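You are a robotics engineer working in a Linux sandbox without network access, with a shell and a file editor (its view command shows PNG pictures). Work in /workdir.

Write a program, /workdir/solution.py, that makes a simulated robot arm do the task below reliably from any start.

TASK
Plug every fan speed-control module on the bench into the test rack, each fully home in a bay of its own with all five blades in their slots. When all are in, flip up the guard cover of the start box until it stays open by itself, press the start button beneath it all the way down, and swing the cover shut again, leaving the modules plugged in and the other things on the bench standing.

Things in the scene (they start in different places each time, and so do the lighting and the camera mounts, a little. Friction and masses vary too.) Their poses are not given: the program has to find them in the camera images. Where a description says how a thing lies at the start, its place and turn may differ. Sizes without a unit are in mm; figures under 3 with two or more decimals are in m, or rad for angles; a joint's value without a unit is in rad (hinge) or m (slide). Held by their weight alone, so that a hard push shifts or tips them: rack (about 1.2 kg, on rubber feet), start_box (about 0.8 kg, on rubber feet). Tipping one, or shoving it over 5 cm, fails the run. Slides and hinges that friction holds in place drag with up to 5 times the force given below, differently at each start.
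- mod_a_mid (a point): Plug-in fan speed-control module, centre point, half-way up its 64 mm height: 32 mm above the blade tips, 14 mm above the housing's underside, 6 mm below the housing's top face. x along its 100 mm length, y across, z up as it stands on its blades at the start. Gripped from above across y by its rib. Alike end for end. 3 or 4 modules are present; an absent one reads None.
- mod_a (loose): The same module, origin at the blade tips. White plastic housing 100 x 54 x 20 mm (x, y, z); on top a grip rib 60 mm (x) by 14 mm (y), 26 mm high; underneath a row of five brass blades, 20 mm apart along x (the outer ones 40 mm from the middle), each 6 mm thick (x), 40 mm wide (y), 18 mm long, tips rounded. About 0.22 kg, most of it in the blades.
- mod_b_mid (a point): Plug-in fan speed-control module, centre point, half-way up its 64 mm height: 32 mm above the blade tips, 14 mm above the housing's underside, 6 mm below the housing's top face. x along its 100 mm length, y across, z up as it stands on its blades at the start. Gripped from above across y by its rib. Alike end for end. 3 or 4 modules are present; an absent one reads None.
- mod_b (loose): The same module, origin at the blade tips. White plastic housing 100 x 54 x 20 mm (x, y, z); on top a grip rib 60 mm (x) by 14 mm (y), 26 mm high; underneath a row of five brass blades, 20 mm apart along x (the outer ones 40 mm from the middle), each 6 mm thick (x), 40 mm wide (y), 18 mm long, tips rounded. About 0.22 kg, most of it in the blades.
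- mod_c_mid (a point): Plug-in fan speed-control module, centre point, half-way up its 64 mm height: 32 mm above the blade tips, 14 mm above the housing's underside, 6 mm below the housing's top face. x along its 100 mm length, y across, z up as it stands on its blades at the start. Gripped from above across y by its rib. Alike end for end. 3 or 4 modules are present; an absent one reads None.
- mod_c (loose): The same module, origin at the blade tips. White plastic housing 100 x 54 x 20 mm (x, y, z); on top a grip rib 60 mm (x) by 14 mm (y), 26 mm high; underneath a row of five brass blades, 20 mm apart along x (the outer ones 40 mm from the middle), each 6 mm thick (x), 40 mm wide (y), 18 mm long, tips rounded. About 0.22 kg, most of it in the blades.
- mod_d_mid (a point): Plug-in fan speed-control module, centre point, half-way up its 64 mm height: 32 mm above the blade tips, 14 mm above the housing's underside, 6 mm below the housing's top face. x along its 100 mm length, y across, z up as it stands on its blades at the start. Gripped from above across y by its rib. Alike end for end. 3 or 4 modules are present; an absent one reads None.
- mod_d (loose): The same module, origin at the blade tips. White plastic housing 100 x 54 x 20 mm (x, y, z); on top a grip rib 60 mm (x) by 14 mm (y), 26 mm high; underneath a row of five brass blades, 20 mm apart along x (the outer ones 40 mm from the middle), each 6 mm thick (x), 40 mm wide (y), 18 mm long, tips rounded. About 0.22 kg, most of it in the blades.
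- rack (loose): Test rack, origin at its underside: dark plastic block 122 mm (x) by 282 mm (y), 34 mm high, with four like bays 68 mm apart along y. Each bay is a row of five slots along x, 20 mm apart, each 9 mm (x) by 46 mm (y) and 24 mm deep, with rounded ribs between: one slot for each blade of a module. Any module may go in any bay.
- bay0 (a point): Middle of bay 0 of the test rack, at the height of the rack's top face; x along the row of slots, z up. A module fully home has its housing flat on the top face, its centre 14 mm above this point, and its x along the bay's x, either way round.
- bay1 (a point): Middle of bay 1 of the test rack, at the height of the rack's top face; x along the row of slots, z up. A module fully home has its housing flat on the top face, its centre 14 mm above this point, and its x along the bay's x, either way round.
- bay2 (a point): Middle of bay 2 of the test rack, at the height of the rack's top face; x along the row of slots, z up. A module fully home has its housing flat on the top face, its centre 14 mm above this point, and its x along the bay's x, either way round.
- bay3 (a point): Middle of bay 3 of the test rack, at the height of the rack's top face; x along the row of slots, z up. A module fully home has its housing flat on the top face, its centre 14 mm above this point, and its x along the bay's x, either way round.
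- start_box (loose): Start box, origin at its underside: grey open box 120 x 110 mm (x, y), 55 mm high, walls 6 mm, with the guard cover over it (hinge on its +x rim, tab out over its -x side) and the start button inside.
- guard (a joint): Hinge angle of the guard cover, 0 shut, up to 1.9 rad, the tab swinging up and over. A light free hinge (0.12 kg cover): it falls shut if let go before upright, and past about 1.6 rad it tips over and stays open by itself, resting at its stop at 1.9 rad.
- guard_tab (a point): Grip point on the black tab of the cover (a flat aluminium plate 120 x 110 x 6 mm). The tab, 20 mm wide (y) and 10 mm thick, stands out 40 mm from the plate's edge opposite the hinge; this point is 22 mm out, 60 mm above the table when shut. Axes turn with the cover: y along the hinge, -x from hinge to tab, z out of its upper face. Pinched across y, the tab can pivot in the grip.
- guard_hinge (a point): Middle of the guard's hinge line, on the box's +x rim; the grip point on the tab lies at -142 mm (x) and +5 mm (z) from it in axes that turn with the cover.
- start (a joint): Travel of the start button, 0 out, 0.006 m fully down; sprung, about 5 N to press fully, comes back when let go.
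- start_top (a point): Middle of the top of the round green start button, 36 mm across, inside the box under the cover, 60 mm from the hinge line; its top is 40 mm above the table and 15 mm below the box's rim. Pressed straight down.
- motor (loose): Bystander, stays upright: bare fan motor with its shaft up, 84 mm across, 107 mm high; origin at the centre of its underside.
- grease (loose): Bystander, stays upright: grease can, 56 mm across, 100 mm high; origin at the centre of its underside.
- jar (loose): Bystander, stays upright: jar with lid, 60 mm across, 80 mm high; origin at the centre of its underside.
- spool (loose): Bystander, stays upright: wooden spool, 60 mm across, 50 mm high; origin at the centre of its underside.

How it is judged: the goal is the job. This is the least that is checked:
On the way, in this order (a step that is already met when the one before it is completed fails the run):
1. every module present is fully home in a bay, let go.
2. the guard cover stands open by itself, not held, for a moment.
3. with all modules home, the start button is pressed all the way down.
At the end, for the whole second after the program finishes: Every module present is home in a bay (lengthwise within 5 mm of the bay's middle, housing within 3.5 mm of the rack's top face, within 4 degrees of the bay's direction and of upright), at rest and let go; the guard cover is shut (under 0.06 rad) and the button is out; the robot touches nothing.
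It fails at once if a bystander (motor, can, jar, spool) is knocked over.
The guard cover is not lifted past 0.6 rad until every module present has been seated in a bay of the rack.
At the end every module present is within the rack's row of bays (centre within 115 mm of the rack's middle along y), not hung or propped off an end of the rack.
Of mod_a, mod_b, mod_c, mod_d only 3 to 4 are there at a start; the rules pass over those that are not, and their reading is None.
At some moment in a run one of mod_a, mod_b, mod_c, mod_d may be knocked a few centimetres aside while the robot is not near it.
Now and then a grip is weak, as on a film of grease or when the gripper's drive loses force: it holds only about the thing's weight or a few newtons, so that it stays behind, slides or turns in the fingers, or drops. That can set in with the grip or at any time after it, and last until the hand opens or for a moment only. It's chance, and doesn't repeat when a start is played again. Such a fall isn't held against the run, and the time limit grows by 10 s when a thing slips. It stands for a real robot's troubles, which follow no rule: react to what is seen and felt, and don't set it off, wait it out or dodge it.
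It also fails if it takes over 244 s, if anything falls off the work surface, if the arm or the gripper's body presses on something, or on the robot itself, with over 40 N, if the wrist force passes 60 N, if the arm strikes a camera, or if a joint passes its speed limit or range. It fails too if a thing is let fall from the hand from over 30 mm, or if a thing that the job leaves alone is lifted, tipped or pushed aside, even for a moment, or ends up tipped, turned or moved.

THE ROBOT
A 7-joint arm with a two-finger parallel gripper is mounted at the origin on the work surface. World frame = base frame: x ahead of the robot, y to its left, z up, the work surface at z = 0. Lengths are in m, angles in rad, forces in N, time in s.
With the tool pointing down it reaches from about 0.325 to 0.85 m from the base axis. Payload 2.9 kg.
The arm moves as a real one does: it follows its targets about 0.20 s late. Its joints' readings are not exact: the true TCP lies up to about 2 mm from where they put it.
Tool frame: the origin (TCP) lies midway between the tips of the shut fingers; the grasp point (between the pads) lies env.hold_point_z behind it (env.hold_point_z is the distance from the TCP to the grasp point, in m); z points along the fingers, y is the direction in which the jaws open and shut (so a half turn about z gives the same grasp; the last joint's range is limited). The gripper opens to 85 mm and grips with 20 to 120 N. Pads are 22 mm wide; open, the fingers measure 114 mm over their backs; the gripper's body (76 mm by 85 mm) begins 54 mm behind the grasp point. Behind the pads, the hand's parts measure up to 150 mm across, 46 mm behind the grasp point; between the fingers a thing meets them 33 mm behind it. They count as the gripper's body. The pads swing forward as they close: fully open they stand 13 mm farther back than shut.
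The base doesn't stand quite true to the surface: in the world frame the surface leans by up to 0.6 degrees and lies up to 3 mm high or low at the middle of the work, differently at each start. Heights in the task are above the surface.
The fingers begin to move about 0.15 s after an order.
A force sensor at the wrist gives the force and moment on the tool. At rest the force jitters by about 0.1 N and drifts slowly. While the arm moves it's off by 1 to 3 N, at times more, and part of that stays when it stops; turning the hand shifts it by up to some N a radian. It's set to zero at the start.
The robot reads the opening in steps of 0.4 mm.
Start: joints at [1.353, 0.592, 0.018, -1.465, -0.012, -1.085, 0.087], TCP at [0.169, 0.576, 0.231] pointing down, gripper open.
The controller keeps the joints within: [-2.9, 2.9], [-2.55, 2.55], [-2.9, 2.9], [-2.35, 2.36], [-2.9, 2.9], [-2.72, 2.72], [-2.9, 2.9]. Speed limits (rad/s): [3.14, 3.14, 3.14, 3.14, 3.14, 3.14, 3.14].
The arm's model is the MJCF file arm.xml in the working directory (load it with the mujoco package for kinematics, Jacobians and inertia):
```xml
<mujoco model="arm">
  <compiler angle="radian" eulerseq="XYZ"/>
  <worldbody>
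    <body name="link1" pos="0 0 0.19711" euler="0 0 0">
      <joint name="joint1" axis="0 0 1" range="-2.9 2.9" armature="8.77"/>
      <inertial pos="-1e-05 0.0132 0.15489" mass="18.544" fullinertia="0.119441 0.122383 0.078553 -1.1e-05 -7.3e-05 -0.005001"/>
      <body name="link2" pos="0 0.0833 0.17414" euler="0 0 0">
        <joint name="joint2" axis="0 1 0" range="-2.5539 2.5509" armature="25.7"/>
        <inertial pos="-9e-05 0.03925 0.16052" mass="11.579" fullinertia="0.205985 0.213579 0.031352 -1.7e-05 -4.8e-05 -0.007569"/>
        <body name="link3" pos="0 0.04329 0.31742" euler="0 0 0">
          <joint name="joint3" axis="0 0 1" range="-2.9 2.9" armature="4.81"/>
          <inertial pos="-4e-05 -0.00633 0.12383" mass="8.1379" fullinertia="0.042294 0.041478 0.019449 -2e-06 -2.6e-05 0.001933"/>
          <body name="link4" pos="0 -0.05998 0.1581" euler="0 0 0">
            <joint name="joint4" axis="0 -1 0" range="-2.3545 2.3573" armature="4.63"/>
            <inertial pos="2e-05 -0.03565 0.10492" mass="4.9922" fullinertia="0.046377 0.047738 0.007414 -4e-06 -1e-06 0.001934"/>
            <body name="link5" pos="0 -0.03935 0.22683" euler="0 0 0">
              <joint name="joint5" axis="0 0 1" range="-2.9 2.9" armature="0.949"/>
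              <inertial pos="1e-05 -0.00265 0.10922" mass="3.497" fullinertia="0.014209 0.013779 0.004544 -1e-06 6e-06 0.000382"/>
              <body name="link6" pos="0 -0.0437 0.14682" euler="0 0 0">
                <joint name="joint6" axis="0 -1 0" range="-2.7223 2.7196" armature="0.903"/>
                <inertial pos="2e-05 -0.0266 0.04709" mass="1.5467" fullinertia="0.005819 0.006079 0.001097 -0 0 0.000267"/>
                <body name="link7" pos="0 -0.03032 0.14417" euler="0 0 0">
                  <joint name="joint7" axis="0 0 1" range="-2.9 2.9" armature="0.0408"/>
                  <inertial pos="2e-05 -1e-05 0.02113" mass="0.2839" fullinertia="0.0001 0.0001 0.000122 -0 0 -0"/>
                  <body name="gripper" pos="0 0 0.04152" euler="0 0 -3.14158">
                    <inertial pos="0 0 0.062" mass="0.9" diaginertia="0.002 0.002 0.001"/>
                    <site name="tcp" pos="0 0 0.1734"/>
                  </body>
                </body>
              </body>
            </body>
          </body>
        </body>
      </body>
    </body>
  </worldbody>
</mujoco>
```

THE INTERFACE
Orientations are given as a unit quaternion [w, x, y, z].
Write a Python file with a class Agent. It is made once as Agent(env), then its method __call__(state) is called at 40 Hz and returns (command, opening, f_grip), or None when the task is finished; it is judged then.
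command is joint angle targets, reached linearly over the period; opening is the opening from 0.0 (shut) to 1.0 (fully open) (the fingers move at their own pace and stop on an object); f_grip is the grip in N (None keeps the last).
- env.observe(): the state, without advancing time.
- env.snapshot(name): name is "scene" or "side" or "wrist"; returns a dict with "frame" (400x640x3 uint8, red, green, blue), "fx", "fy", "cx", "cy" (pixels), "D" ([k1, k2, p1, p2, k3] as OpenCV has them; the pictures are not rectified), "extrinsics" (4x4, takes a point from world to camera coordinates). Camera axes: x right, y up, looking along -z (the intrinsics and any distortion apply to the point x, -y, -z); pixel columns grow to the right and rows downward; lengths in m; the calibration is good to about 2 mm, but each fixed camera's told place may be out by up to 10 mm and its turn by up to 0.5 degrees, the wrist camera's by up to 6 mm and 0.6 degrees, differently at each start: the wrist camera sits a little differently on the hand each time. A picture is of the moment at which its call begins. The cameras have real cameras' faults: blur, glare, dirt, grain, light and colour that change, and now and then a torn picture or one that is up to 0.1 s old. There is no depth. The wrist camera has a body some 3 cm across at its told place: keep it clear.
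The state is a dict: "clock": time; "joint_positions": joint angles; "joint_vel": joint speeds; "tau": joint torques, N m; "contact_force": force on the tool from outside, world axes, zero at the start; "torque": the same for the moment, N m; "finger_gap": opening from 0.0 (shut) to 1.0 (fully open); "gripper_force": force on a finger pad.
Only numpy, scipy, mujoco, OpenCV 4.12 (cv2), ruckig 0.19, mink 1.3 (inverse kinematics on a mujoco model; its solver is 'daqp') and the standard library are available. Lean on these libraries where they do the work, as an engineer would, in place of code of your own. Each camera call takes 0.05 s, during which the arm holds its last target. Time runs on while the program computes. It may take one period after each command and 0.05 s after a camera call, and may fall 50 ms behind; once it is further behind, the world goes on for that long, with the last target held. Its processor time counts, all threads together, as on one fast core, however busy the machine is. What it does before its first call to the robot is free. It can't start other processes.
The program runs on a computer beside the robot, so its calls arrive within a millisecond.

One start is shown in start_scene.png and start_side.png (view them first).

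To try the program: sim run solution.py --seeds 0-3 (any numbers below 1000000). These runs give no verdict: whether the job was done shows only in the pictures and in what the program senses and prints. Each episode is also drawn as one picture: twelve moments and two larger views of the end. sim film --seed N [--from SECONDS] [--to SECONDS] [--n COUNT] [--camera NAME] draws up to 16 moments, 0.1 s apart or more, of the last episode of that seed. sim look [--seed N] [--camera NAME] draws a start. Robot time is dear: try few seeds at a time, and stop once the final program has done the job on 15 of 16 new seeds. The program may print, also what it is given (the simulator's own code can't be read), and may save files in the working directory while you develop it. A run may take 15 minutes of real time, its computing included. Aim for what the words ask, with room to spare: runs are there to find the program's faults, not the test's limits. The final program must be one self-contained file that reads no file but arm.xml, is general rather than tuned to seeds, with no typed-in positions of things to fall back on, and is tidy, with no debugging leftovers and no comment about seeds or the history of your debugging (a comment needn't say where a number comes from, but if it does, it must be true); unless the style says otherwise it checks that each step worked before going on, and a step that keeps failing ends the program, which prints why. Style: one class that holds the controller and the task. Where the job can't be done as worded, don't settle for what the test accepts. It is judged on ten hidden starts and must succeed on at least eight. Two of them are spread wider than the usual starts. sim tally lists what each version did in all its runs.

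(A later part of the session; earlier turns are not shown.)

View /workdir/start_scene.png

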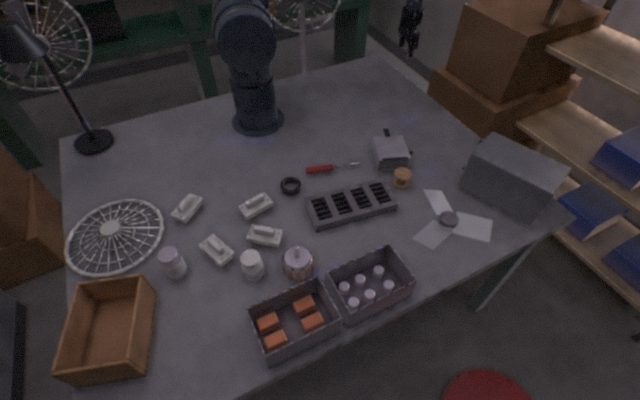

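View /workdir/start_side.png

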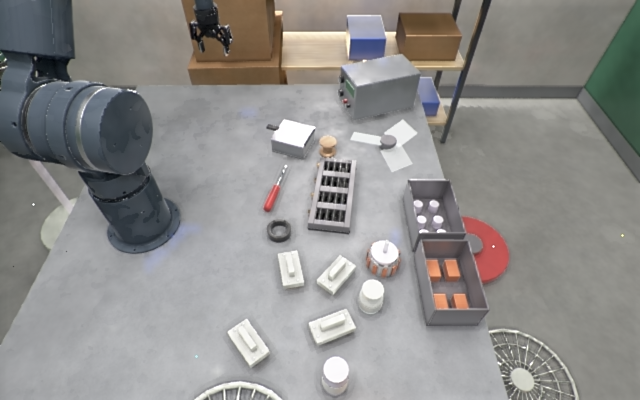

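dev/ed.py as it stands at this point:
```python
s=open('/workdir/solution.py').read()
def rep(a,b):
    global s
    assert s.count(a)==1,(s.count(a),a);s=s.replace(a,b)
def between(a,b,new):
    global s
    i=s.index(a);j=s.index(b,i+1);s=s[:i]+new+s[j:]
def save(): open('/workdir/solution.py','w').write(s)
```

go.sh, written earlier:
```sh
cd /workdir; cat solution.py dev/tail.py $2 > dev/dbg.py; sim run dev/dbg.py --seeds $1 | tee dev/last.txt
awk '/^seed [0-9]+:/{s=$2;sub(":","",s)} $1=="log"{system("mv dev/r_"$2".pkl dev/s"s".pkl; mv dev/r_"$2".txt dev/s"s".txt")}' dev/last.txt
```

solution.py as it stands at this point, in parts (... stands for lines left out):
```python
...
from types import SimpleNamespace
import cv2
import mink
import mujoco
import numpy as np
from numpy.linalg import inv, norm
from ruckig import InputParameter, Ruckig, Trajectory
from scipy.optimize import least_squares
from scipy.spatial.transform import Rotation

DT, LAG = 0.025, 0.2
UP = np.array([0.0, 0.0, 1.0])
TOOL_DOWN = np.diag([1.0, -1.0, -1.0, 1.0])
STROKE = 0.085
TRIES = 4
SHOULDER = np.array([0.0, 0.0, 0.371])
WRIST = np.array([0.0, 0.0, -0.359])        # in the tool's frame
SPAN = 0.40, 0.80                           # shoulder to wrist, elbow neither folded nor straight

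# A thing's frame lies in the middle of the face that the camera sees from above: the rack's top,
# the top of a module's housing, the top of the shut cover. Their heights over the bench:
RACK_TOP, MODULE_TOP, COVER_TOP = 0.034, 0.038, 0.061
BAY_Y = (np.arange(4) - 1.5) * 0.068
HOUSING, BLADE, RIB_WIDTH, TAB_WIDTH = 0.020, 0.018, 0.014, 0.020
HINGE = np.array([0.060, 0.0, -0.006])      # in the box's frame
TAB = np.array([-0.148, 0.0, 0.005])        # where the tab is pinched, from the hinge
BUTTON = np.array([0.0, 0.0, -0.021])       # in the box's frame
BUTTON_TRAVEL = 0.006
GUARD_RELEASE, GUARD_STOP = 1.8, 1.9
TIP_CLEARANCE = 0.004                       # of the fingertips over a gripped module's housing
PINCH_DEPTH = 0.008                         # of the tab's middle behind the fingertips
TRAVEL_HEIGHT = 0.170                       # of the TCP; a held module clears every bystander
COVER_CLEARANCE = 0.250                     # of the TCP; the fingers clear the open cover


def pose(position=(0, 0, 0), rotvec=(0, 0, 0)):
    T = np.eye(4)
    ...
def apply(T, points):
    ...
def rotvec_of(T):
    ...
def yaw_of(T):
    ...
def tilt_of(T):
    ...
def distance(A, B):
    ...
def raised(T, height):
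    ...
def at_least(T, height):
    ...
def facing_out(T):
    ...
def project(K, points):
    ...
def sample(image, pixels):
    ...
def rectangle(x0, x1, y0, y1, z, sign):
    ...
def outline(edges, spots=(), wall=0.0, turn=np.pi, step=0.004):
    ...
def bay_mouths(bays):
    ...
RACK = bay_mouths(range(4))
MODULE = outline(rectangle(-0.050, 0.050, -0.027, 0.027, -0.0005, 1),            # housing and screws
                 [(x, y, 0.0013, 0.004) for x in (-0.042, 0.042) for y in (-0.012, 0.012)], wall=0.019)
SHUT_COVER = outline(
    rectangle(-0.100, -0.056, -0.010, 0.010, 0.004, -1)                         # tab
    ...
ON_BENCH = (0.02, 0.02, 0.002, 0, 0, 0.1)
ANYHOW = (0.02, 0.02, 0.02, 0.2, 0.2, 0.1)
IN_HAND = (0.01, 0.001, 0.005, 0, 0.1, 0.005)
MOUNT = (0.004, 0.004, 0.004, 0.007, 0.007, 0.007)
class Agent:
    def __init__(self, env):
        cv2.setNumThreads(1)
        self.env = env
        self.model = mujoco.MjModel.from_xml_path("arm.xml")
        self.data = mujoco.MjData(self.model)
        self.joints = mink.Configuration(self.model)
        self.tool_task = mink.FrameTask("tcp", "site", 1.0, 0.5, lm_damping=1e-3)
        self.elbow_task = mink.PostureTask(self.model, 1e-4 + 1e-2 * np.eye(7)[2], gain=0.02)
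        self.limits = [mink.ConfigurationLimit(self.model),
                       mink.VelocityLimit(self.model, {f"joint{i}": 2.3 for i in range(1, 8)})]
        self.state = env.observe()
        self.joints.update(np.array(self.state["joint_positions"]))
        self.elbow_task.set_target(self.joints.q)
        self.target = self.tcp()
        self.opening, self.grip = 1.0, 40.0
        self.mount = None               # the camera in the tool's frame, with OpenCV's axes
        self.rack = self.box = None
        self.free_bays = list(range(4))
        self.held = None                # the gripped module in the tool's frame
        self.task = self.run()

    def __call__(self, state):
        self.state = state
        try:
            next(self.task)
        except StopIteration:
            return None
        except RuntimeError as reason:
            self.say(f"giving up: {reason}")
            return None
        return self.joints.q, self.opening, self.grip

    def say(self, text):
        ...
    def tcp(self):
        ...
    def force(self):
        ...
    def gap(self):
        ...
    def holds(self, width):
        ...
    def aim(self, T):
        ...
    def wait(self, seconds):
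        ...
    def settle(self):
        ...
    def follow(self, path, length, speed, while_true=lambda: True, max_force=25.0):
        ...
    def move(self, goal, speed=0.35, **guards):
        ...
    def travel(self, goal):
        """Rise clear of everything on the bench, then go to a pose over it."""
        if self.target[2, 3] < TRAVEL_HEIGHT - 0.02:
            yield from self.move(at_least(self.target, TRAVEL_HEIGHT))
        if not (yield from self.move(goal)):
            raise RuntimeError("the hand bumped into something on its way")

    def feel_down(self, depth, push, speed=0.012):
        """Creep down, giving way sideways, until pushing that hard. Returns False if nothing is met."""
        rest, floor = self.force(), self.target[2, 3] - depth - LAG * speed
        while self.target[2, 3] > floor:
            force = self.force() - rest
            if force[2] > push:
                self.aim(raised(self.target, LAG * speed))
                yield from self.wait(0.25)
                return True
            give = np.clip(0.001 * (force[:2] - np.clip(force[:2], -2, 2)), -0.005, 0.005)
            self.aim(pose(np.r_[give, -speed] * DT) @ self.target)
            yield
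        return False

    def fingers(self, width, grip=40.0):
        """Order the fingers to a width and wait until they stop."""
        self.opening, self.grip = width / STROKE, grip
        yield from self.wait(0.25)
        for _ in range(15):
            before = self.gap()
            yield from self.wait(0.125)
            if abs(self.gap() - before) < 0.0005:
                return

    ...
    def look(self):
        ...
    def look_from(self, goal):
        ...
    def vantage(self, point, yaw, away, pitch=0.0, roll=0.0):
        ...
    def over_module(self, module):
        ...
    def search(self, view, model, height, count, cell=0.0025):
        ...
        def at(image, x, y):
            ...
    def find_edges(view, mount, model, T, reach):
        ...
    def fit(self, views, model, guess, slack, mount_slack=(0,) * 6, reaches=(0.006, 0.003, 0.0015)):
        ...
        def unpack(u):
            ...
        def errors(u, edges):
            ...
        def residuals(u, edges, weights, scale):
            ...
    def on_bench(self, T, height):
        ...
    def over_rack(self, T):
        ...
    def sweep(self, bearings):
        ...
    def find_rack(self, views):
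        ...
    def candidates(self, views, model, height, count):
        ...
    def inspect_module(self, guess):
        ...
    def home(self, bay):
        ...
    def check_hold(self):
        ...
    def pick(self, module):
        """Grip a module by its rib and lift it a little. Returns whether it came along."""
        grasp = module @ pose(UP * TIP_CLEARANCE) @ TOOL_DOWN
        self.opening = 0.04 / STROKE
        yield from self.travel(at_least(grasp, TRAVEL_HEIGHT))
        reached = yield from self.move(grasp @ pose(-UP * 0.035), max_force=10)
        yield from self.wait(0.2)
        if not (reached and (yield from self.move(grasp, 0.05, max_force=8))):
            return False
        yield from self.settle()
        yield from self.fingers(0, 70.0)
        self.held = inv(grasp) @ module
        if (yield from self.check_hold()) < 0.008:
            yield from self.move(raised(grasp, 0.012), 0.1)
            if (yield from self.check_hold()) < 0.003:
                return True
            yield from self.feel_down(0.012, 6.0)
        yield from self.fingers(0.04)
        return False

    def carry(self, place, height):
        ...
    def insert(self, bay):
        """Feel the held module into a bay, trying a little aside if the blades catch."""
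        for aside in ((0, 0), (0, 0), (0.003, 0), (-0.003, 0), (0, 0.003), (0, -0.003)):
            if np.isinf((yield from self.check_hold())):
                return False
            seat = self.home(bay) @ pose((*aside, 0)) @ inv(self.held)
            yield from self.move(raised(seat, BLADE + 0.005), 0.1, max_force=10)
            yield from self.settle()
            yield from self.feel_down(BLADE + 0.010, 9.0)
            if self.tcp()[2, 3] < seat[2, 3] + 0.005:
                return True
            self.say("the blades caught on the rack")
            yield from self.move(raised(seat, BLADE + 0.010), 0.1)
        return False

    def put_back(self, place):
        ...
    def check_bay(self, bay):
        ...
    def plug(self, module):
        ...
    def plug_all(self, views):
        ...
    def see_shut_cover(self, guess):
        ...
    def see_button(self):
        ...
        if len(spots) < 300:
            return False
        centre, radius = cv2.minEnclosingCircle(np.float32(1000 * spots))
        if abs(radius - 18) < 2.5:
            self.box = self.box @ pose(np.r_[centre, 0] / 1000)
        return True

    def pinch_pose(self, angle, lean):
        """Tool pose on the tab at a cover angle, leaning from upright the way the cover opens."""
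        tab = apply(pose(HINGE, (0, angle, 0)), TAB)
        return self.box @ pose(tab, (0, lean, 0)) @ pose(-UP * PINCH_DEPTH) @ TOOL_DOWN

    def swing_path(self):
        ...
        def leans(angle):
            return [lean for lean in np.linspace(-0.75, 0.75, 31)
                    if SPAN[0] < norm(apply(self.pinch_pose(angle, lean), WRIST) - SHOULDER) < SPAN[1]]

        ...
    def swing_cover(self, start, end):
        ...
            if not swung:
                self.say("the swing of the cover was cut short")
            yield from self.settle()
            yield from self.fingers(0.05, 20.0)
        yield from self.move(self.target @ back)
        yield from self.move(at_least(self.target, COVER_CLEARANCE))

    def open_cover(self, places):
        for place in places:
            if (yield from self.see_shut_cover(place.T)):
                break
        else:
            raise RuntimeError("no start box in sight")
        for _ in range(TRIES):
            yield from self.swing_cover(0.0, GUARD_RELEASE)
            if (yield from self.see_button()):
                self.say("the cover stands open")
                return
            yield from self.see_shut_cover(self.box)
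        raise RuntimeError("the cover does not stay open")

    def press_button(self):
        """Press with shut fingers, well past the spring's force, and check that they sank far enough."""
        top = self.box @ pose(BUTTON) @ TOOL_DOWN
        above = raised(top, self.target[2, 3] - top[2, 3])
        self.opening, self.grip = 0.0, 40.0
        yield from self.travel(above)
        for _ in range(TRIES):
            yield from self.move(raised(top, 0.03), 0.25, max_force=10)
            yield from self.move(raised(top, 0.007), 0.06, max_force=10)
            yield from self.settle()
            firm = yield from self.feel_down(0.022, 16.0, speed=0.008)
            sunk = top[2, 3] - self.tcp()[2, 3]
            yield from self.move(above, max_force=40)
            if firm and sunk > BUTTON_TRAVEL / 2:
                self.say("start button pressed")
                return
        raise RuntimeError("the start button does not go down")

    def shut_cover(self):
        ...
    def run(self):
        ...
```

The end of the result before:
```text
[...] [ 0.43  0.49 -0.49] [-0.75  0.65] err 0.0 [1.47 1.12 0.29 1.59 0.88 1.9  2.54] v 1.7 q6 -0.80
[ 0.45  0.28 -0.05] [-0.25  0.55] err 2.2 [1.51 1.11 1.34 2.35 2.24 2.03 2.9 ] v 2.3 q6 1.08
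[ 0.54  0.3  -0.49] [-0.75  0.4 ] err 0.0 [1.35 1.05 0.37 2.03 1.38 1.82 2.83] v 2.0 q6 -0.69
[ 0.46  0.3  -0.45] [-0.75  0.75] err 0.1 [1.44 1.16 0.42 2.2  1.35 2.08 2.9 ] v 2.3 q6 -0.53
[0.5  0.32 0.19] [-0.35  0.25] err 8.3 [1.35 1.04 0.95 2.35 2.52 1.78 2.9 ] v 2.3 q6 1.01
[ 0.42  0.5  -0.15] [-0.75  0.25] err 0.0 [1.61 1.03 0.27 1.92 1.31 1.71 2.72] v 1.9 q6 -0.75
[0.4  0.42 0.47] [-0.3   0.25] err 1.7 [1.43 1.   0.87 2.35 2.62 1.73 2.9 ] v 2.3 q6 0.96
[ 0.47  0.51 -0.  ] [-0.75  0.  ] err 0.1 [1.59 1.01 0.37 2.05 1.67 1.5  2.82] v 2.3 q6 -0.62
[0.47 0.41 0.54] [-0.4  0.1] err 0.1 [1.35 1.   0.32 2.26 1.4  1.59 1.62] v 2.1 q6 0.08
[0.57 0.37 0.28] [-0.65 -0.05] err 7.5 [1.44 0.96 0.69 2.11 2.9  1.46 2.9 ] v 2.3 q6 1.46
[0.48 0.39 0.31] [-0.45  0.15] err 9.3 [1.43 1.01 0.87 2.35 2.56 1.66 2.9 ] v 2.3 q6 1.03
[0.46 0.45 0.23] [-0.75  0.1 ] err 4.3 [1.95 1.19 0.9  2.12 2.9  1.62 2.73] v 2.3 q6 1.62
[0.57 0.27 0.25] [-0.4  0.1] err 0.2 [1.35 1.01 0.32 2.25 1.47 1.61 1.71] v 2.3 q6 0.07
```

```bash
cd /workdir; sed -i 's/np.linspace(-0.75, 0.75, 31)/np.linspace(-0.2, 0.6, 17)/' solution.py; cat > dev/x1.py <<'E'
class Agent(Agent):
    def run(s):
        v=yield from s.sweep((30,))
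        s.mount=s.mount@pose((-.0012,.0043,-.0007),np.radians([-.1,.2,-.4]));s.rack=pose((.6024,.0308,.0307),UP*-.239)@pose(rotvec=(.012,0,0))
        yield from s.see_shut_cover(pose((.428,.294,.0593),UP*.127))
        p=s.swing_path()(0);s.opening=.5
        yield from s.travel(raised(p,.04));yield from s.move(p,.05);yield from s.fingers(.024,20)
        for w in np.arange(.022,.014,-.0004):
            s.opening=w/STROKE;yield from s.wait(.3);print('%.1f %.1f %.1f'%(w*1e3,s.gap()*1e3,s.state['gripper_force']),s.force())
E
time bash dev/go.sh 5 dev/x1.py
```

```text
seed 5: ran (14.41 s, 0.13 s of it while the program computed)
  peaks (forces smoothed over 0.04 s; joint_speed as a share of its limit): {'wrist_N': 4.1, 'joint_speed': 0.33}
  printed:
    22.0 22.0 0.0 [ 1.  -0.4  0.4]
    21.6 21.6 0.0 [ 0.9 -0.4  0.4]
    21.2 21.2 0.3 [0.6 0.2 0.6]
    20.8 20.8 0.6 [0.4 0.9 0.9]
    20.4 20.5 0.9 [0.1 1.5 1. ]
    20.0 20.1 1.0 [-0.2  1.6  1.2]
    19.6 19.7 6.9 [-0.4  1.6  1.9]
    19.2 19.4 15.3 [-0.7  1.6  2.7]
    18.8 19.4 20.0 [-0.8  1.5  3.1]
    18.4 19.4 20.0 [-0.8  1.4  3.1]
    18.0 19.4 20.0 [-0.8  1.4  3.2]
    17.6 19.4 20.0 [-0.8  1.4  3.1]
    17.2 19.4 20.0 [-0.9  1.4  3.3]
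    16.8 19.4 20.0 [-0.8  1.4  3.2]
    16.4 19.4 20.0 [-0.8  1.4  3.2]
    16.0 19.4 20.0 [-0.9  1.4  3.2]
    15.6 19.4 20.0 [-0.8  1.4  3.2]
    15.2 19.4 20.0 [-0.8  1.4  3.2]
    14.8 19.4 20.0 [-0.8  1.4  3.2]
    14.4 19.4 20.0 [-0.8  1.4  3.1]
    log 530346
seed 5 drawn, picture: /workdir/pics/film_7_5.png
1 run

real	0m36.255s
user	0m0.070s
sys	0m0.017s
```

```bash
cd /workdir/dev; python - <<'E'
from ed import *
between('SHOULDER =','\n# A thing','')
between('    def pinch_pose','    def open_cover','''    def pinch_pose(self, angle):
        """The tool stays upright as the cover swings; the tab pivots between the pads."""
        tab = apply(pose(HINGE, (0, angle, 0)), TAB)
        return self.box @ pose(tab - UP * PINCH_DEPTH) @ TOOL_DOWN

    def swing_cover(self, start, end):
        """Pinch the tab, swing the cover from one angle to the other, let go and rise clear.

        The pinch is kept light: the friction of the tab pivoting in a full grip drags the box along.
        """
        pinch = self.pinch_pose(start)
        self.opening = 0.05 / STROKE
        yield from self.travel(at_least(pinch, COVER_CLEARANCE))
        if (yield from self.descend(pinch)):
            yield from self.fingers(0, 20.0)
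            self.pad_force = 6.0
            yield from self.wait(0.8)
            swung = yield from self.follow(lambda u: self.pinch_pose(start + u * (end - start)),
                                           norm(TAB) * abs(end - start), 0.055,
                                           while_true=lambda: self.holds(TAB_WIDTH))
            if not swung:
                self.say("the swing of the cover was cut short")
            yield from self.settle()
            self.pad_force = None
            yield from self.fingers(0.05, 20.0)
        yield from self.move(at_least(self.target, COVER_CLEARANCE))

''')
rep('-0.148, 0.0, 0.005','-0.145, 0.0, 0.005');rep('PINCH_DEPTH = 0.008','PINCH_DEPTH = 0.013')
rep('''        self.mount = None  ''','''        self.pad_force = None           # if set, the opening is servoed to press this lightly
        self.mount = None  ''')
rep('''        return self.joints.q, self''','''        if self.pad_force is not None:
            self.servo_pads()
        return self.joints.q, self''')
rep('''    def fingers(''','''    def servo_pads(self):
        pressing = self.state["gripper_force"]
        rate = 1e-4 * (pressing - self.pad_force) if pressing > 1.0 else -0.01
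        self.opening = max(self.opening * STROKE + rate * DT, self.gap() - 0.0008, 0) / STROKE

    def fingers(''')
rep('''    def feel_down(''','''    def descend(self, goal):
        """Come down on a pose, the last part slowly. Returns False if something is in the way."""
        if not (yield from self.move(goal @ pose(-UP * 0.04), max_force=10)):
            return False
        yield from self.wait(0.2)
        if not (yield from self.move(goal, 0.05, max_force=8)):
            return False
        yield from self.settle()
        return True

    def feel_down(''')
between('        reached = yield from self.move(grasp @','        yield from self.fingers(0, 70','''        if not (yield from self.descend(grasp)):
            return False
''')
rep('BLADE + 0.010, 9.0','BLADE + 0.010, 7.0');rep('0.022, 16.0','0.022, 11.0')
save()
E
cd ..; time bash dev/go.sh 1-4; for s in 1 2 3 4; do echo == $s; cat dev/s$s.txt; done
```

```text
seed 1: ran (102.16 s, 3.68 s of it while the program computed)
  peaks (forces smoothed over 0.04 s; joint_speed as a share of its limit): {'wrist_N': 19.31, 'joint_speed': 0.73}
  printed:
    [ 41.7 s] module home in bay 3
    [ 59.6 s] module home in bay 2
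    [ 78.3 s] module home in bay 1
    [ 98.8 s] module home in bay 0
    [ 98.8 s] giving up: no start box in sight
    log 541102
seed 2: ran (158.14 s, 4.07 s of it while the program computed)
  peaks (forces smoothed over 0.04 s; joint_speed as a share of its limit): {'wrist_N': 27.26, 'joint_speed': 0.73}
  printed:
    [ 41.8 s] module home in bay 3
    [ 60.2 s] module home in bay 2
    [ 78.2 s] module home in bay 1
    [ 95.9 s] module home in bay 0
    [113.0 s] the cover stands open
    [119.0 s] start button pressed
    [123.8 s] the swing of the cover was cut short
    [133.4 s] the swing of the cover was cut short
    [142.8 s] the swing of the cover was cut short
    [152.2 s] the swing of the cover was cut short
    [156.8 s] giving up: the cover does not shut
    log 561358
seed 3: ran (137.5 s, 3.4 s of it while the program computed)
  peaks (forces smoothed over 0.04 s; joint_speed as a share of its limit): {'wrist_N': 39.65, 'joint_speed': 0.73}
  printed:
    [ 43.1 s] module home in bay 3
    [ 61.2 s] module home in bay 2
    [ 79.3 s] module home in bay 1
    [ 98.2 s] module home in bay 0
    [115.2 s] the cover stands open
    [136.2 s] giving up: the start button does not go down
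    log 535191
seed 4: ran (153.45 s, 6.5 s of it while the program computed)
  peaks (forces smoothed over 0.04 s; joint_speed as a share of its limit): {'wrist_N': 31.33, 'joint_speed': 0.73}
  printed:
    [ 42.6 s] module home in bay 3
    [ 61.0 s] module home in bay 2
    [ 79.3 s] module home in bay 1
    [107.4 s] the cover stands open
    [113.4 s] start button pressed
    [118.0 s] the swing of the cover was cut short
    [128.0 s] the swing of the cover was cut short
    [137.8 s] the swing of the cover was cut short
    [147.3 s] the swing of the cover was cut short
    [152.1 s] giving up: the cover does not shut
    log 514463
seed 1 drawn, picture: /workdir/pics/film_11_1.png
seed 2 drawn, picture: /workdir/pics/film_11_2.png
seed 3 drawn, picture: /workdir/pics/film_11_3.png
seed 4 drawn, picture: /workdir/pics/film_11_4.png
4 run
== 1
[ 22.8] v10 mount [ 2.8 -4.   2. ] [-0.   0.7 -0.9]
[ 22.8] v10 fit R 0.77 [665.9 137.   28.7] [0.  0.2 3.4] d [ 2.1 -5.7 -5.3] [ 0.   0.2 -0.6]
[ 22.8] v10 cand 1.80[ 502.4 -411. ] 1.76[ 689.9 -110. ] 1.70[ 475.8 -270.9] 1.70[ 533.8 -125.8]
[ 26.1] v11 fit M 0.95 [ 679.3 -109.6   31.7] [0.  0.2 3. ] d [-0.6 -1.1 -1. ] [ 0.  0. -1.]
[ 26.1] v11 fit M 0.43 [699.8  42.9  31.3] [ 0.2 -0.  93.4] d [ 6.4 -0.1 -1.3] [0.  0.  1.4]
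[ 30.3] v12 hold 2.0 m0.94 [-1.2  0.  -5.7] [-0.  -0.   0.2] gap 12.7 gf 69
[ 31.3] v13 hold 0.2 m0.94 [-1.2 -0.1 -5.9] [-0.  -0.1  0.3] gap 12.7 gf 69
[ 35.2] v14 hold 0.3 m0.94 [-1.1 -0.2 -6.1] [-0.  -0.   0.4] gap 12.7 gf 69
[ 38.7] v14 feel True moved [  0.4   0.3 -25.5] Fmax [ 3.9  0.9 14. ]
[ 41.7] v15 fit R 0.93 [668.2 137.   28.7] [0.  0.2 3.6] d [ 2.3 -0.1  0. ] [0.  0.  0.2]
[ 41.7] v15 fit M 0.92 [660.3 242.1  47.3] [-0.5  0.   3.5] d [-1.3  3.4 -1.4] [-0.5 -0.2 -0.1]
[ 41.7] v15 ** module home in bay 3
[ 44.0] v16 fit M 0.90 [ 530.3 -121.7   32.6] [ 0.2 -0.  99.1] d [ 0.2 -0.3 -0.6] [ 0.   0.  -0.9]
[ 48.1] v17 hold 6.3 m0.74 [ 0.7 -0.  -1.3] [0.  7.2 0.1] gap 12.7 gf 73
[ 49.2] v18 hold 1.1 m0.80 [ 0.6 -0.1 -1.9] [0.  6.  0.3] gap 12.7 gf 70
[ 53.1] v19 hold 5.4 m0.93 [ 0.4 -0.  -5.4] [ 0.  -0.2  0.5] gap 12.7 gf 70
[ 56.8] v19 feel True moved [ -0.8  -1.4 -24.9] Fmax [ 5.9  0.8 12.4]
[ 59.6] v20 fit R 0.95 [668.2 136.9  28.7] [0.  0.2 3.6] d [-0.  -0.1 -0. ] [ 0.  0. -0.]
[ 59.6] v20 fit M 0.94 [665.4 173.7  47.1] [ 0.3 -0.7  3.8] d [-0.6  2.9 -1.6] [ 0.2 -0.9  0.2]
[ 59.6] v20 ** module home in bay 2
[ 62.2] v21 fit M 0.92 [ 476.  -267.1   32.8] [  0.2  -0.1 110.4] d [-1.5  0.4 -0.5] [ 0.   0.  -1.6]
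[ 62.2] v21 fit M 0.60 [ 466.9 -354.1   33.3] [ 0.   0.2 14.5] d [ 0.9 -1.3 -0. ] [0.  0.  2.5]
[ 66.3] v22 hold 6.1 m0.72 [ 0.1 -0.1 -1.8] [0.  7.  0.2] gap 12.7 gf 73
[ 67.4] v23 hold 0.1 m0.69 [ 0.1 -0.2 -1.7] [0.  7.1 0.3] gap 12.7 gf 70
[ 71.6] v24 hold 6.6 m0.89 [-0.3  0.  -6.4] [ 0.  -0.5  0.5] gap 12.7 gf 70
[ 75.4] v24 feel True moved [ -0.7  -0.8 -25.9] Fmax [ 6.3  0.8 16.3]
[ 78.3] v25 fit R 0.93 [668.1 136.8  28.7] [0.  0.2 3.7] d [-0.1 -0.   0. ] [0.  0.  0.1]
[ 78.3] v25 fit M 0.94 [670.2 106.1  46.9] [-1.2 -0.4  3.6] d [ 0.1  3.2 -1.8] [-1.3 -0.6 -0.1]
[ 78.3] v25 ** module home in bay 1
[ 81.3] v26 fit M 0.93 [ 463.7 -353.7   32.5] [ 0.   0.2 15.7] d [-0.3  0.7 -0.8] [ 0.   0.  -0.3]
[ 82.9] v27 fit M 0.92 [ 465.3 -352.8   32.9] [ 0.   0.2 15.9] d [-0.9 -0.8 -0.5] [ 0.   0.  -0.1]
[ 87.0] v28 hold 2.3 m0.93 [-1.4  0.2 -5.8] [-0.  -0.3  0.2] gap 12.7 gf 73
[ 88.2] v29 hold 0.3 m0.93 [-1.4  0.1 -6. ] [-0.  -0.4  0.5] gap 12.7 gf 69
[ 92.4] v30 hold 0.3 m0.93 [-1.3 -0.1 -5.8] [-0.   0.   0.6] gap 12.7 gf 69
[ 95.8] v30 feel True moved [ -1.    0.5 -25.2] Fmax [ 5.4  0.8 12.4]
[ 98.8] v31 fit M 0.94 [674.2  37.9  47. ] [ 0.  -1.3  3.6] d [-0.3  2.9 -1.7] [-0.  -1.5 -0.1]
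[ 98.8] v31 ** module home in bay 0
[ 98.8] v31 cand 
[ 98.8] v31 ** giving up: no start box in sight
== 2
[ 23.0] v10 mount [-1.3 -4.3 -0.6] [-0.1 -0.1 -0. ]
[ 23.0] v10 fit R 0.96 [536.6  70.4  31.4] [  0.7  -0.2 -12.8] d [ 2.7  0.6 -2.6] [ 0.7 -0.2 -0.8]
[ 23.0] v10 cand 1.77[ 462.  -341.1] 1.75[ 661.8 -229.5] 1.71[ 353.2 -300.4] 1.70[ 402.3 -188.8]
[ 26.3] v11 fit M 0.94 [ 402.  -187.8   31.7] [ 0.2 -0.6 39. ] d [-0.4 -1.9 -0.1] [ 0.  0. -1.]
[ 26.3] v11 fit M 0.89 [ 461.8 -340.9   30.8] [ -0.7   0.1 155.5] d [0.6 2.8 0.1] [ 0.   0.  -0.5]
[ 30.4] v12 hold 0.9 m0.98 [-0.6  0.7 -4.1] [0.  0.4 0. ] gap 12.7 gf 71
[ 31.5] v13 hold 0.0 m0.96 [-0.6  0.8 -4.1] [-0.   0.4 -0. ] gap 12.7 gf 68
[ 35.5] v14 hold 0.3 m0.95 [-0.5  0.7 -4. ] [-0.   0.7 -0.1] gap 12.7 gf 68
[ 39.0] v14 feel True moved [  0.4   0.  -24.5] Fmax [ 2.7  1.4 18.3]
[ 41.8] v15 fit R 0.96 [536.4  70.6  31.4] [  0.7  -0.2 -12.7] d [-0.3  0.2 -0. ] [0.  0.  0.1]
[ 41.8] v15 fit M 0.98 [559.5 169.7  50.9] [  1.3   0.3 -12.8] d [ 0.9  0.  -1.6] [ 0.6  0.5 -0.1]
[ 41.8] v15 ** module home in bay 3
[ 44.6] v16 fit M 0.98 [ 659.9 -227.4   32.1] [ 0.1 -0.7 50.6] d [-0.9 -1.1 -0.9] [ 0.   0.  -1.4]
[ 48.7] v17 hold 1.1 m0.98 [-0.7  0.7 -4.5] [0.  0.3 0. ] gap 12.7 gf 70
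[ 49.8] v18 hold 0.0 m0.98 [-0.7  0.8 -4.5] [-0.   0.2  0. ] gap 12.7 gf 69
[ 54.0] v19 hold 0.4 m0.95 [-0.6  0.7 -4.1] [-0.   0.6 -0.1] gap 12.7 gf 69
[ 57.3] v19 feel True moved [  0.3  -0.  -23.7] Fmax [ 2.9  2.  18.9]
[ 60.2] v20 fit R 0.99 [536.4  70.5  31.4] [  0.7  -0.2 -12.6] d [ 0.1 -0.1  0. ] [0.  0.  0.1]
[ 60.2] v20 fit M 0.99 [544.2 103.6  50.5] [  1.3  -0.4 -12.8] d [ 0.4  0.2 -1.2] [ 0.6 -0.2 -0.1]
[ 60.2] v20 ** module home in bay 2
[ 62.8] v21 fit M 0.97 [ 353.3 -299.4   31.1] [ 0.6 -0.4  0.9] d [-1.1 -1.2  0.7] [0.  0.  0.9]
[ 67.0] v22 hold 0.9 m0.96 [-0.3  0.7 -4.5] [-0.   0.6 -0. ] gap 12.7 gf 69
[ 68.1] v23 hold 0.0 m0.96 [-0.2  0.8 -4.5] [-0.   0.6 -0.1] gap 12.7 gf 68
[ 72.1] v24 hold 0.2 m0.96 [-0.3  0.8 -4.7] [-0.   0.8 -0.1] gap 12.7 gf 68
[ 75.4] v24 feel True moved [  0.3   0.3 -24.2] Fmax [ 1.3  1.7 17.7]
[ 78.2] v25 fit R 1.00 [536.7  70.3  31.4] [  0.7  -0.2 -12.7] d [ 0.4 -0.1 -0. ] [ 0.   0.  -0.1]
[ 78.2] v25 fit M 0.96 [529.7  37.2  49.7] [  0.9   0.2 -12.6] d [ 0.5  0.4 -1.2] [0.2 0.4 0.2]
[ 78.2] v25 ** module home in bay 1
[ 80.6] v26 fit M 0.96 [ 461.6 -339.9   30. ] [ -0.7   0.1 155.4] d [-0.6  0.5 -0.6] [ 0.   0.  -0.6]
[ 84.9] v27 hold 1.3 m0.96 [-1.   0.7 -3.5] [-0.   0.7 -0. ] gap 12.7 gf 69
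[ 86.0] v28 hold 0.1 m0.98 [-1.   0.7 -3.5] [-0.   0.7 -0.1] gap 12.7 gf 68
[ 89.8] v29 hold 0.2 m0.95 [-1.   0.7 -3.7] [-0.   0.6 -0.2] gap 12.7 gf 68
[ 93.2] v29 feel True moved [  0.5   0.5 -23.8] Fmax [ 2.7  2.3 21.5]
[ 95.9] v30 fit M 0.97 [515.  -29.9  49.2] [  0.4   0.4 -12.3] d [ 0.9 -0.3 -1. ] [-0.3  0.6  0.4]
[ 95.9] v30 ** module home in bay 0
[ 95.9] v30 cand 1.63[475.4 389.6]
[100.3] v31 fit C 0.93 [475.  389.1  60.2] [  0.7  -0.  -29.1] d [-0.  -0.7 -1.6] [ 0.  0. -0.]
[100.3] v31 fit C 0.93 [475.  389.1  60.2] [  0.7  -0.  -29.1] d [-0.8 -0.4 -1.1] [ 0.   0.  -1.1]
[113.0] v32 ** the cover stands open
[117.8] v32 feel True moved [  0.5  -0.7 -11.2] Fmax [ 5.1  1.6 15.6]
[119.0] v32 ** start button pressed
[123.8] v32 ** the swing of the cover was cut short
[127.4] v33 fit C 0.56 [474.7 388.3  59.4] [  0.7  -0.  -29.9] d [ 1.1 -1.4 -0.8] [ 0.   0.  -0.8]
[127.4] v33 fit C 0.53 [480.1 388.4  59.9] [   0.     0.7 -119.8] d [-1.8 -0.6 -1.4] [ 0.   0.  -3.8]
[133.4] v34 ** the swing of the cover was cut short
[136.9] v35 fit C 0.55 [474.6 388.3  59.2] [  0.7  -0.  -29.9] d [ 0.6 -0.4 -1. ] [ 0.   0.  -0.7]
[136.9] v35 fit C 0.53 [480.  388.4  59.7] [   0.     0.7 -119.9] d [-2.9 -1.3 -1.6] [ 0.   0.  -3.9]
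[142.8] v36 ** the swing of the cover was cut short
[146.1] v37 fit C 0.56 [474.4 388.4  59.2] [  0.7  -0.  -29.9] d [ 0.4  0.  -1. ] [ 0.   0.  -0.7]
[146.1] v37 fit C 0.55 [479.9 388.5  59.5] [   0.     0.7 -119.8] d [-3.3 -1.5 -1.8] [ 0.   0.  -3.8]
[152.2] v38 ** the swing of the cover was cut short
[155.5] v39 fit C 0.56 [474.6 388.4  58.7] [  0.7  -0.  -29.9] d [ 0.3 -0.1 -1.4] [ 0.   0.  -0.7]
[155.5] v39 fit C 0.54 [479.9 388.4  59.4] [   0.     0.7 -119.8] d [-4.2  0.5 -2. ] [ 0.   0.  -3.8]
[156.8] v40 ** giving up: the cover does not shut
== 3
[ 23.8] v10 mount [-1.  -1.1  4.4] [0.1 0.4 0.2]
[ 23.8] v10 fit R 0.90 [489.2  48.3  27.6] [ 0.5 -0.4 -4.2] d [ 0.7 -1.3 -6.4] [ 0.5 -0.4 -0.2]
[ 23.8] v10 cand 1.76[ 523.3 -217.5] 1.75[ 618.4 -328. ] 1.72[681.7 -97.4] 1.54[ 386.5 -289.9]
[ 27.2] v11 fit M 0.94 [679.7 -96.4  31.1] [-0.3 -0.5 74.4] d [-0.7 -0.  -1.1] [ 0.   0.  -1.6]
[ 27.2] v11 fit M 0.51 [843.  -73.   33.7] [ 0.4 -0.5 -0.1] d [ 5.6 -2.2  0. ] [ 0.   0.  -0.1]
[ 31.4] v12 hold 1.8 m0.95 [-0.7  0.5 -5.6] [0.  0.3 0. ] gap 12.7 gf 70
[ 32.6] v13 hold 0.1 m0.95 [-0.7  0.5 -5.6] [-0.   0.3  0. ] gap 12.7 gf 69
[ 36.8] v14 hold 0.6 m0.93 [-0.6  0.4 -5. ] [-0.   0.6 -0. ] gap 12.7 gf 69
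[ 40.2] v14 feel True moved [  0.2   0.  -25.1] Fmax [ 5.5  2.2 24.9]
[ 43.1] v15 fit R 0.99 [489.6  48.6  27.6] [ 0.5 -0.4 -4.1] d [0.4 0.4 0. ] [0. 0. 0.]
[ 43.1] v15 fit M 0.97 [496.7 147.3  46.9] [ 1.6  0.5 -4.1] d [ 0.1 -2.9 -1.5] [ 1.2  0.9 -0. ]
[ 43.1] v15 ** module home in bay 3
[ 45.5] v16 fit M 0.96 [ 520.7 -215.6   29.5] [-0.5 -0.4 92.5] d [-1.7 -0.1 -0.4] [0.  0.  0.5]
[ 45.5] v16 fit M 0.87 [ 602.4 -271.5   29.3] [ -0.6   0.2 153.7] d [-1.7 -0.6 -0.9] [0.  0.  1.7]
[ 45.5] v16 fit M 0.97 [ 386.2 -287.9   26.9] [-0.4 -0.5 77.9] d [-2.3  4.1 -1.4] [ 0.   0.  -2.1]
[ 49.7] v17 hold 0.7 m0.93 [ 0.3  0.4 -4.6] [-0.   0.5 -0. ] gap 12.7 gf 71
[ 50.9] v18 hold 0.0 m0.95 [ 0.3  0.4 -4.6] [-0.   0.4 -0. ] gap 12.7 gf 69
[ 55.1] v19 hold 0.4 m0.90 [ 0.3  0.4 -4.2] [-0.   0.4 -0. ] gap 12.7 gf 69
[ 58.5] v19 feel True moved [  0.3   0.4 -23.9] Fmax [ 4.5  2.9 26.6]
[ 61.2] v20 fit R 0.98 [489.6  48.4  27.6] [ 0.5 -0.4 -4.2] d [-0.  -0.3  0. ] [-0.  0. -0.]
[ 61.2] v20 fit M 0.97 [492.   79.3  47. ] [ 0.9  0.1 -4.1] d [ 0.3 -2.8 -0.9] [0.5 0.5 0. ]
[ 61.2] v20 ** module home in bay 2
[ 63.8] v21 fit M 0.95 [ 387.5 -287.    27.9] [-0.4 -0.5 78.1] d [-0.4 -1.1 -0.5] [ 0.  0. -2.]
[ 67.9] v22 hold 1.1 m0.97 [ 1.   0.4 -4.4] [-0.   0.3 -0. ] gap 12.7 gf 74
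[ 69.1] v23 hold 0.1 m0.98 [ 1.   0.4 -4.4] [-0.   0.2 -0. ] gap 12.7 gf 70
[ 73.2] v24 hold 0.2 m0.88 [ 0.9  0.4 -4.6] [-0. -0. -0.] gap 12.7 gf 70
[ 76.6] v24 feel True moved [ -0.5  -0.4 -24. ] Fmax [ 5.6  2.9 24.3]
[ 79.3] v25 fit R 0.95 [489.8  48.1  27.6] [ 0.5 -0.4 -4.3] d [ 0.2 -0.3  0. ] [ 0.   0.  -0.1]
[ 79.3] v25 fit M 1.00 [486.8  11.1  46.6] [ 1.6 -0.6 -4.2] d [-0.1 -3.  -0.7] [ 1.2 -0.2  0. ]
[ 79.3] v25 ** module home in bay 1
[ 81.7] v26 fit M 0.92 [ 603.3 -272.6   29.9] [ -0.6   0.2 154. ] d [ 0.3 -0.9 -0.4] [ 0.  0. -2.]
[ 83.1] v27 fit M 0.86 [ 604.2 -272.4   30.8] [ -0.6   0.2 154. ] d [-1.7 -0.4  0.6] [0. 0. 2.]
[ 87.2] v28 hold 3.1 m0.93 [-2.1  0.4 -6.2] [0.  0.5 0. ] gap 12.7 gf 72
[ 88.5] v29 hold 0.4 m0.93 [-2.1  0.4 -6.6] [0.  0.3 0. ] gap 12.7 gf 69
[ 92.4] v30 hold 5.0 m0.75 [-2.9  1.  -7.3] [-0.   6.1 -0. ] gap 12.7 gf 69
[ 95.5] v30 feel True moved [ -2.4  -0.1 -20.6] Fmax [ 6.5  2.3 19.1]
[ 98.2] v31 fit M 0.97 [482.  -54.7  46.1] [ 1.  -0.2 -4.1] d [ 0.1 -0.9 -0.8] [0.6 0.3 0.2]
[ 98.2] v31 ** module home in bay 0
[ 98.2] v31 cand 1.61[412.  378.1]
[102.5] v32 fit C 0.92 [410.9 377.3  53.8] [  0.5  -0.4 -14.8] d [-0.9 -1.1 -3.2] [-0.   0.  -0.1]
[102.5] v32 fit C 0.92 [410.9 377.3  53.7] [  0.5  -0.4 -14.8] d [-1.2  1.2 -2.7] [0.  0.  1.2]
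[115.2] v33 ** the cover stands open
[119.8] v33 feel True moved [ 0.6 -0.3 -9.2] Fmax [ 4.3  1.3 18.4]
[124.9] v33 feel True moved [ 0.3 -0.5 -9.2] Fmax [ 3.   3.8 17.3]
[129.9] v33 feel True moved [-0.2  0.6 -9.3] Fmax [ 4.8  1.8 18.8]
[134.9] v33 feel True moved [ 0.2 -0.3 -9.2] Fmax [ 5.1  1.6 17.7]
[136.2] v33 ** giving up: the start button does not go down
== 4
[ 23.6] v10 mount [ 0.6  2.3 -4.1] [ 0.1  0.2 -0.1]
[ 23.6] v10 fit R 0.93 [612.8 101.8  34.5] [  0.2   0.1 -12.2] d [-0.  -0.8  0.5] [ 0.2  0.1 -0.2]
[ 23.6] v10 cand 1.80[ 417.9 -264.4] 1.78[ 492.5 -152.6] 1.76[ 534.5 -372.2]
[ 26.9] v11 fit M 0.98 [ 493.6 -151.7   38.3] [0.2 0.  4.4] d [-0.7 -0.1  0.5] [0.  0.  0.4]
[ 26.9] v11 fit M 1.00 [ 418.9 -264.2   36.5] [ 0.2 -0.  13.6] d [-1.  -2.4 -1. ] [0.  0.  1.6]
[ 30.9] v12 hold 0.6 m0.97 [-0.5 -0.3 -3.9] [0.  0.4 0.1] gap 12.7 gf 69
[ 32.1] v13 hold 0.1 m0.97 [-0.5 -0.4 -3.9] [0.  0.4 0.2] gap 12.7 gf 68
[ 36.0] v14 hold 0.1 m0.93 [-0.5 -0.4 -4. ] [0.  0.5 0.2] gap 12.7 gf 68
[ 39.7] v14 feel True moved [  0.4  -0.  -24.4] Fmax [ 3.3  0.6 16.1]
[ 42.6] v15 fit R 0.98 [613.7 101.7  34.5] [  0.2   0.1 -12.2] d [1.  0.1 0. ] [0. 0. 0.]
[ 42.6] v15 fit M 0.99 [635.  202.6  53.6] [  0.7   1.3 -11.9] d [-0.6  1.2 -1.2] [0.5 1.3 0.3]
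[ 42.6] v15 ** module home in bay 3
[ 45.5] v16 fit M 0.98 [ 417.9 -262.7   38.8] [ 0.2 -0.  13.8] d [0.6 0.1 1.2] [0.  0.  1.8]
[ 49.5] v17 hold 0.7 m0.95 [-0.5 -0.3 -4.4] [0.  0.6 0.1] gap 12.7 gf 69
[ 50.6] v18 hold 0.1 m0.97 [-0.5 -0.3 -4.3] [0.  0.6 0.2] gap 12.7 gf 68
[ 54.8] v19 hold 0.1 m0.97 [-0.5 -0.5 -4.3] [0.  0.7 0.3] gap 12.7 gf 68
[ 58.2] v19 feel True moved [  0.4   0.  -24.6] Fmax [ 2.5  1.1 16.4]
[ 61.0] v20 fit R 0.96 [612.9 101.7  34.5] [  0.2   0.1 -12.1] d [-0.8 -0.1  0. ] [-0.   0.   0.1]
[ 61.0] v20 fit M 0.96 [621.5 135.9  53.2] [  1.3   1.6 -11.9] d [ 1.2  1.3 -1.4] [1.1 1.5 0.3]
[ 61.0] v20 ** module home in bay 2
[ 63.8] v21 fit M 0.98 [ 534.9 -373.    38.4] [ -0.1  -0.2 120. ] d [0.7 0.3 1.2] [-0.  0.  0.]
[ 67.9] v22 hold 0.6 m0.98 [-0.3 -0.5 -4.1] [0.  0.5 0.1] gap 12.7 gf 69
[ 69.0] v23 hold 0.1 m0.98 [-0.3 -0.5 -4. ] [0.  0.5 0.2] gap 12.7 gf 69
[ 73.2] v24 hold 0.2 m0.98 [-0.4 -0.5 -3.9] [0.  0.3 0.3] gap 12.7 gf 69
[ 76.5] v24 feel True moved [  0.7   0.9 -23.4] Fmax [ 1.5  1.3 16.8]
[ 79.3] v25 fit R 1.00 [612.3 101.8  34.5] [  0.2   0.1 -12.2] d [-0.6 -0.1  0. ] [-0.   0.  -0.1]
[ 79.3] v25 fit M 0.98 [606.6  70.4  53.6] [  1.1   0.9 -11.8] d [ 1.1  2.2 -0.8] [0.9 0.9 0.4]
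[ 79.3] v25 ** module home in bay 1
[ 87.6] v29 cand 
[ 87.6] v29 cand 1.64[453.9 469.5]
[ 94.4] v30 fit C 1.00 [454.8 473.9  61.8] [0.2 0.  9.4] d [ 1.6  4.2 -3.1] [ 0.   0.  -0.1]
[ 94.4] v30 fit C 1.00 [454.8 473.9  61.6] [0.2 0.  9.4] d [-1.   1.3 -1.1] [0.  0.  1.4]
[107.4] v31 ** the cover stands open
[112.2] v31 feel True moved [ -0.1   0.  -12.1] Fmax [ 6.1  2.2 16.8]
[113.4] v31 ** start button pressed
[118.0] v31 ** the swing of the cover was cut short
[121.7] v32 fit C 0.61 [448.2 475.6  55.3] [ 0.2  0.  10.3] d [-1.8  1.5 -6.5] [0.  0.  0.9]
[121.7] v32 fit C 0.58 [447.5 468.3  67.2] [ -0.    0.2 -79.7] d [2.3 0.  4.5] [0.  0.  0.3]
[128.0] v33 ** the swing of the cover was cut short
[131.9] v34 fit C 0.61 [448.9 475.   55.5] [ 0.2  0.  10.5] d [-1.6  0.4 -6.3] [0.  0.  1.1]
[131.9] v34 fit C 0.55 [448.3 467.9  67. ] [ -0.    0.2 -79.6] d [ 2.7 -2.2  4.3] [0.  0.  0.4]
[137.8] v35 ** the swing of the cover was cut short
[141.3] v36 fit C 0.63 [452.6 475.7  56.3] [ 0.2  0.  10.5] d [ 2.9  1.  -5.4] [0.  0.  1.1]
[141.3] v36 fit C 0.62 [455.5 478.2  61. ] [ -0.    0.2 -79.6] d [-3.5 -0.6 -1.7] [ 0.   0.  -3.6]
[147.3] v37 ** the swing of the cover was cut short
[150.8] v38 fit C 0.63 [448.8 475.   55.5] [ 0.2  0.  10.5] d [-1.6  0.4 -6.3] [0.  0.  1.1]
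[150.8] v38 fit C 0.58 [448.3 467.8  66.8] [ -0.    0.2 -79.6] d [ 2.5 -2.1  4.1] [0.  0.  0.4]
[152.1] v39 ** giving up: the cover does not shut

real	6m21.860s
user	0m0.073s
sys	0m0.047s
```

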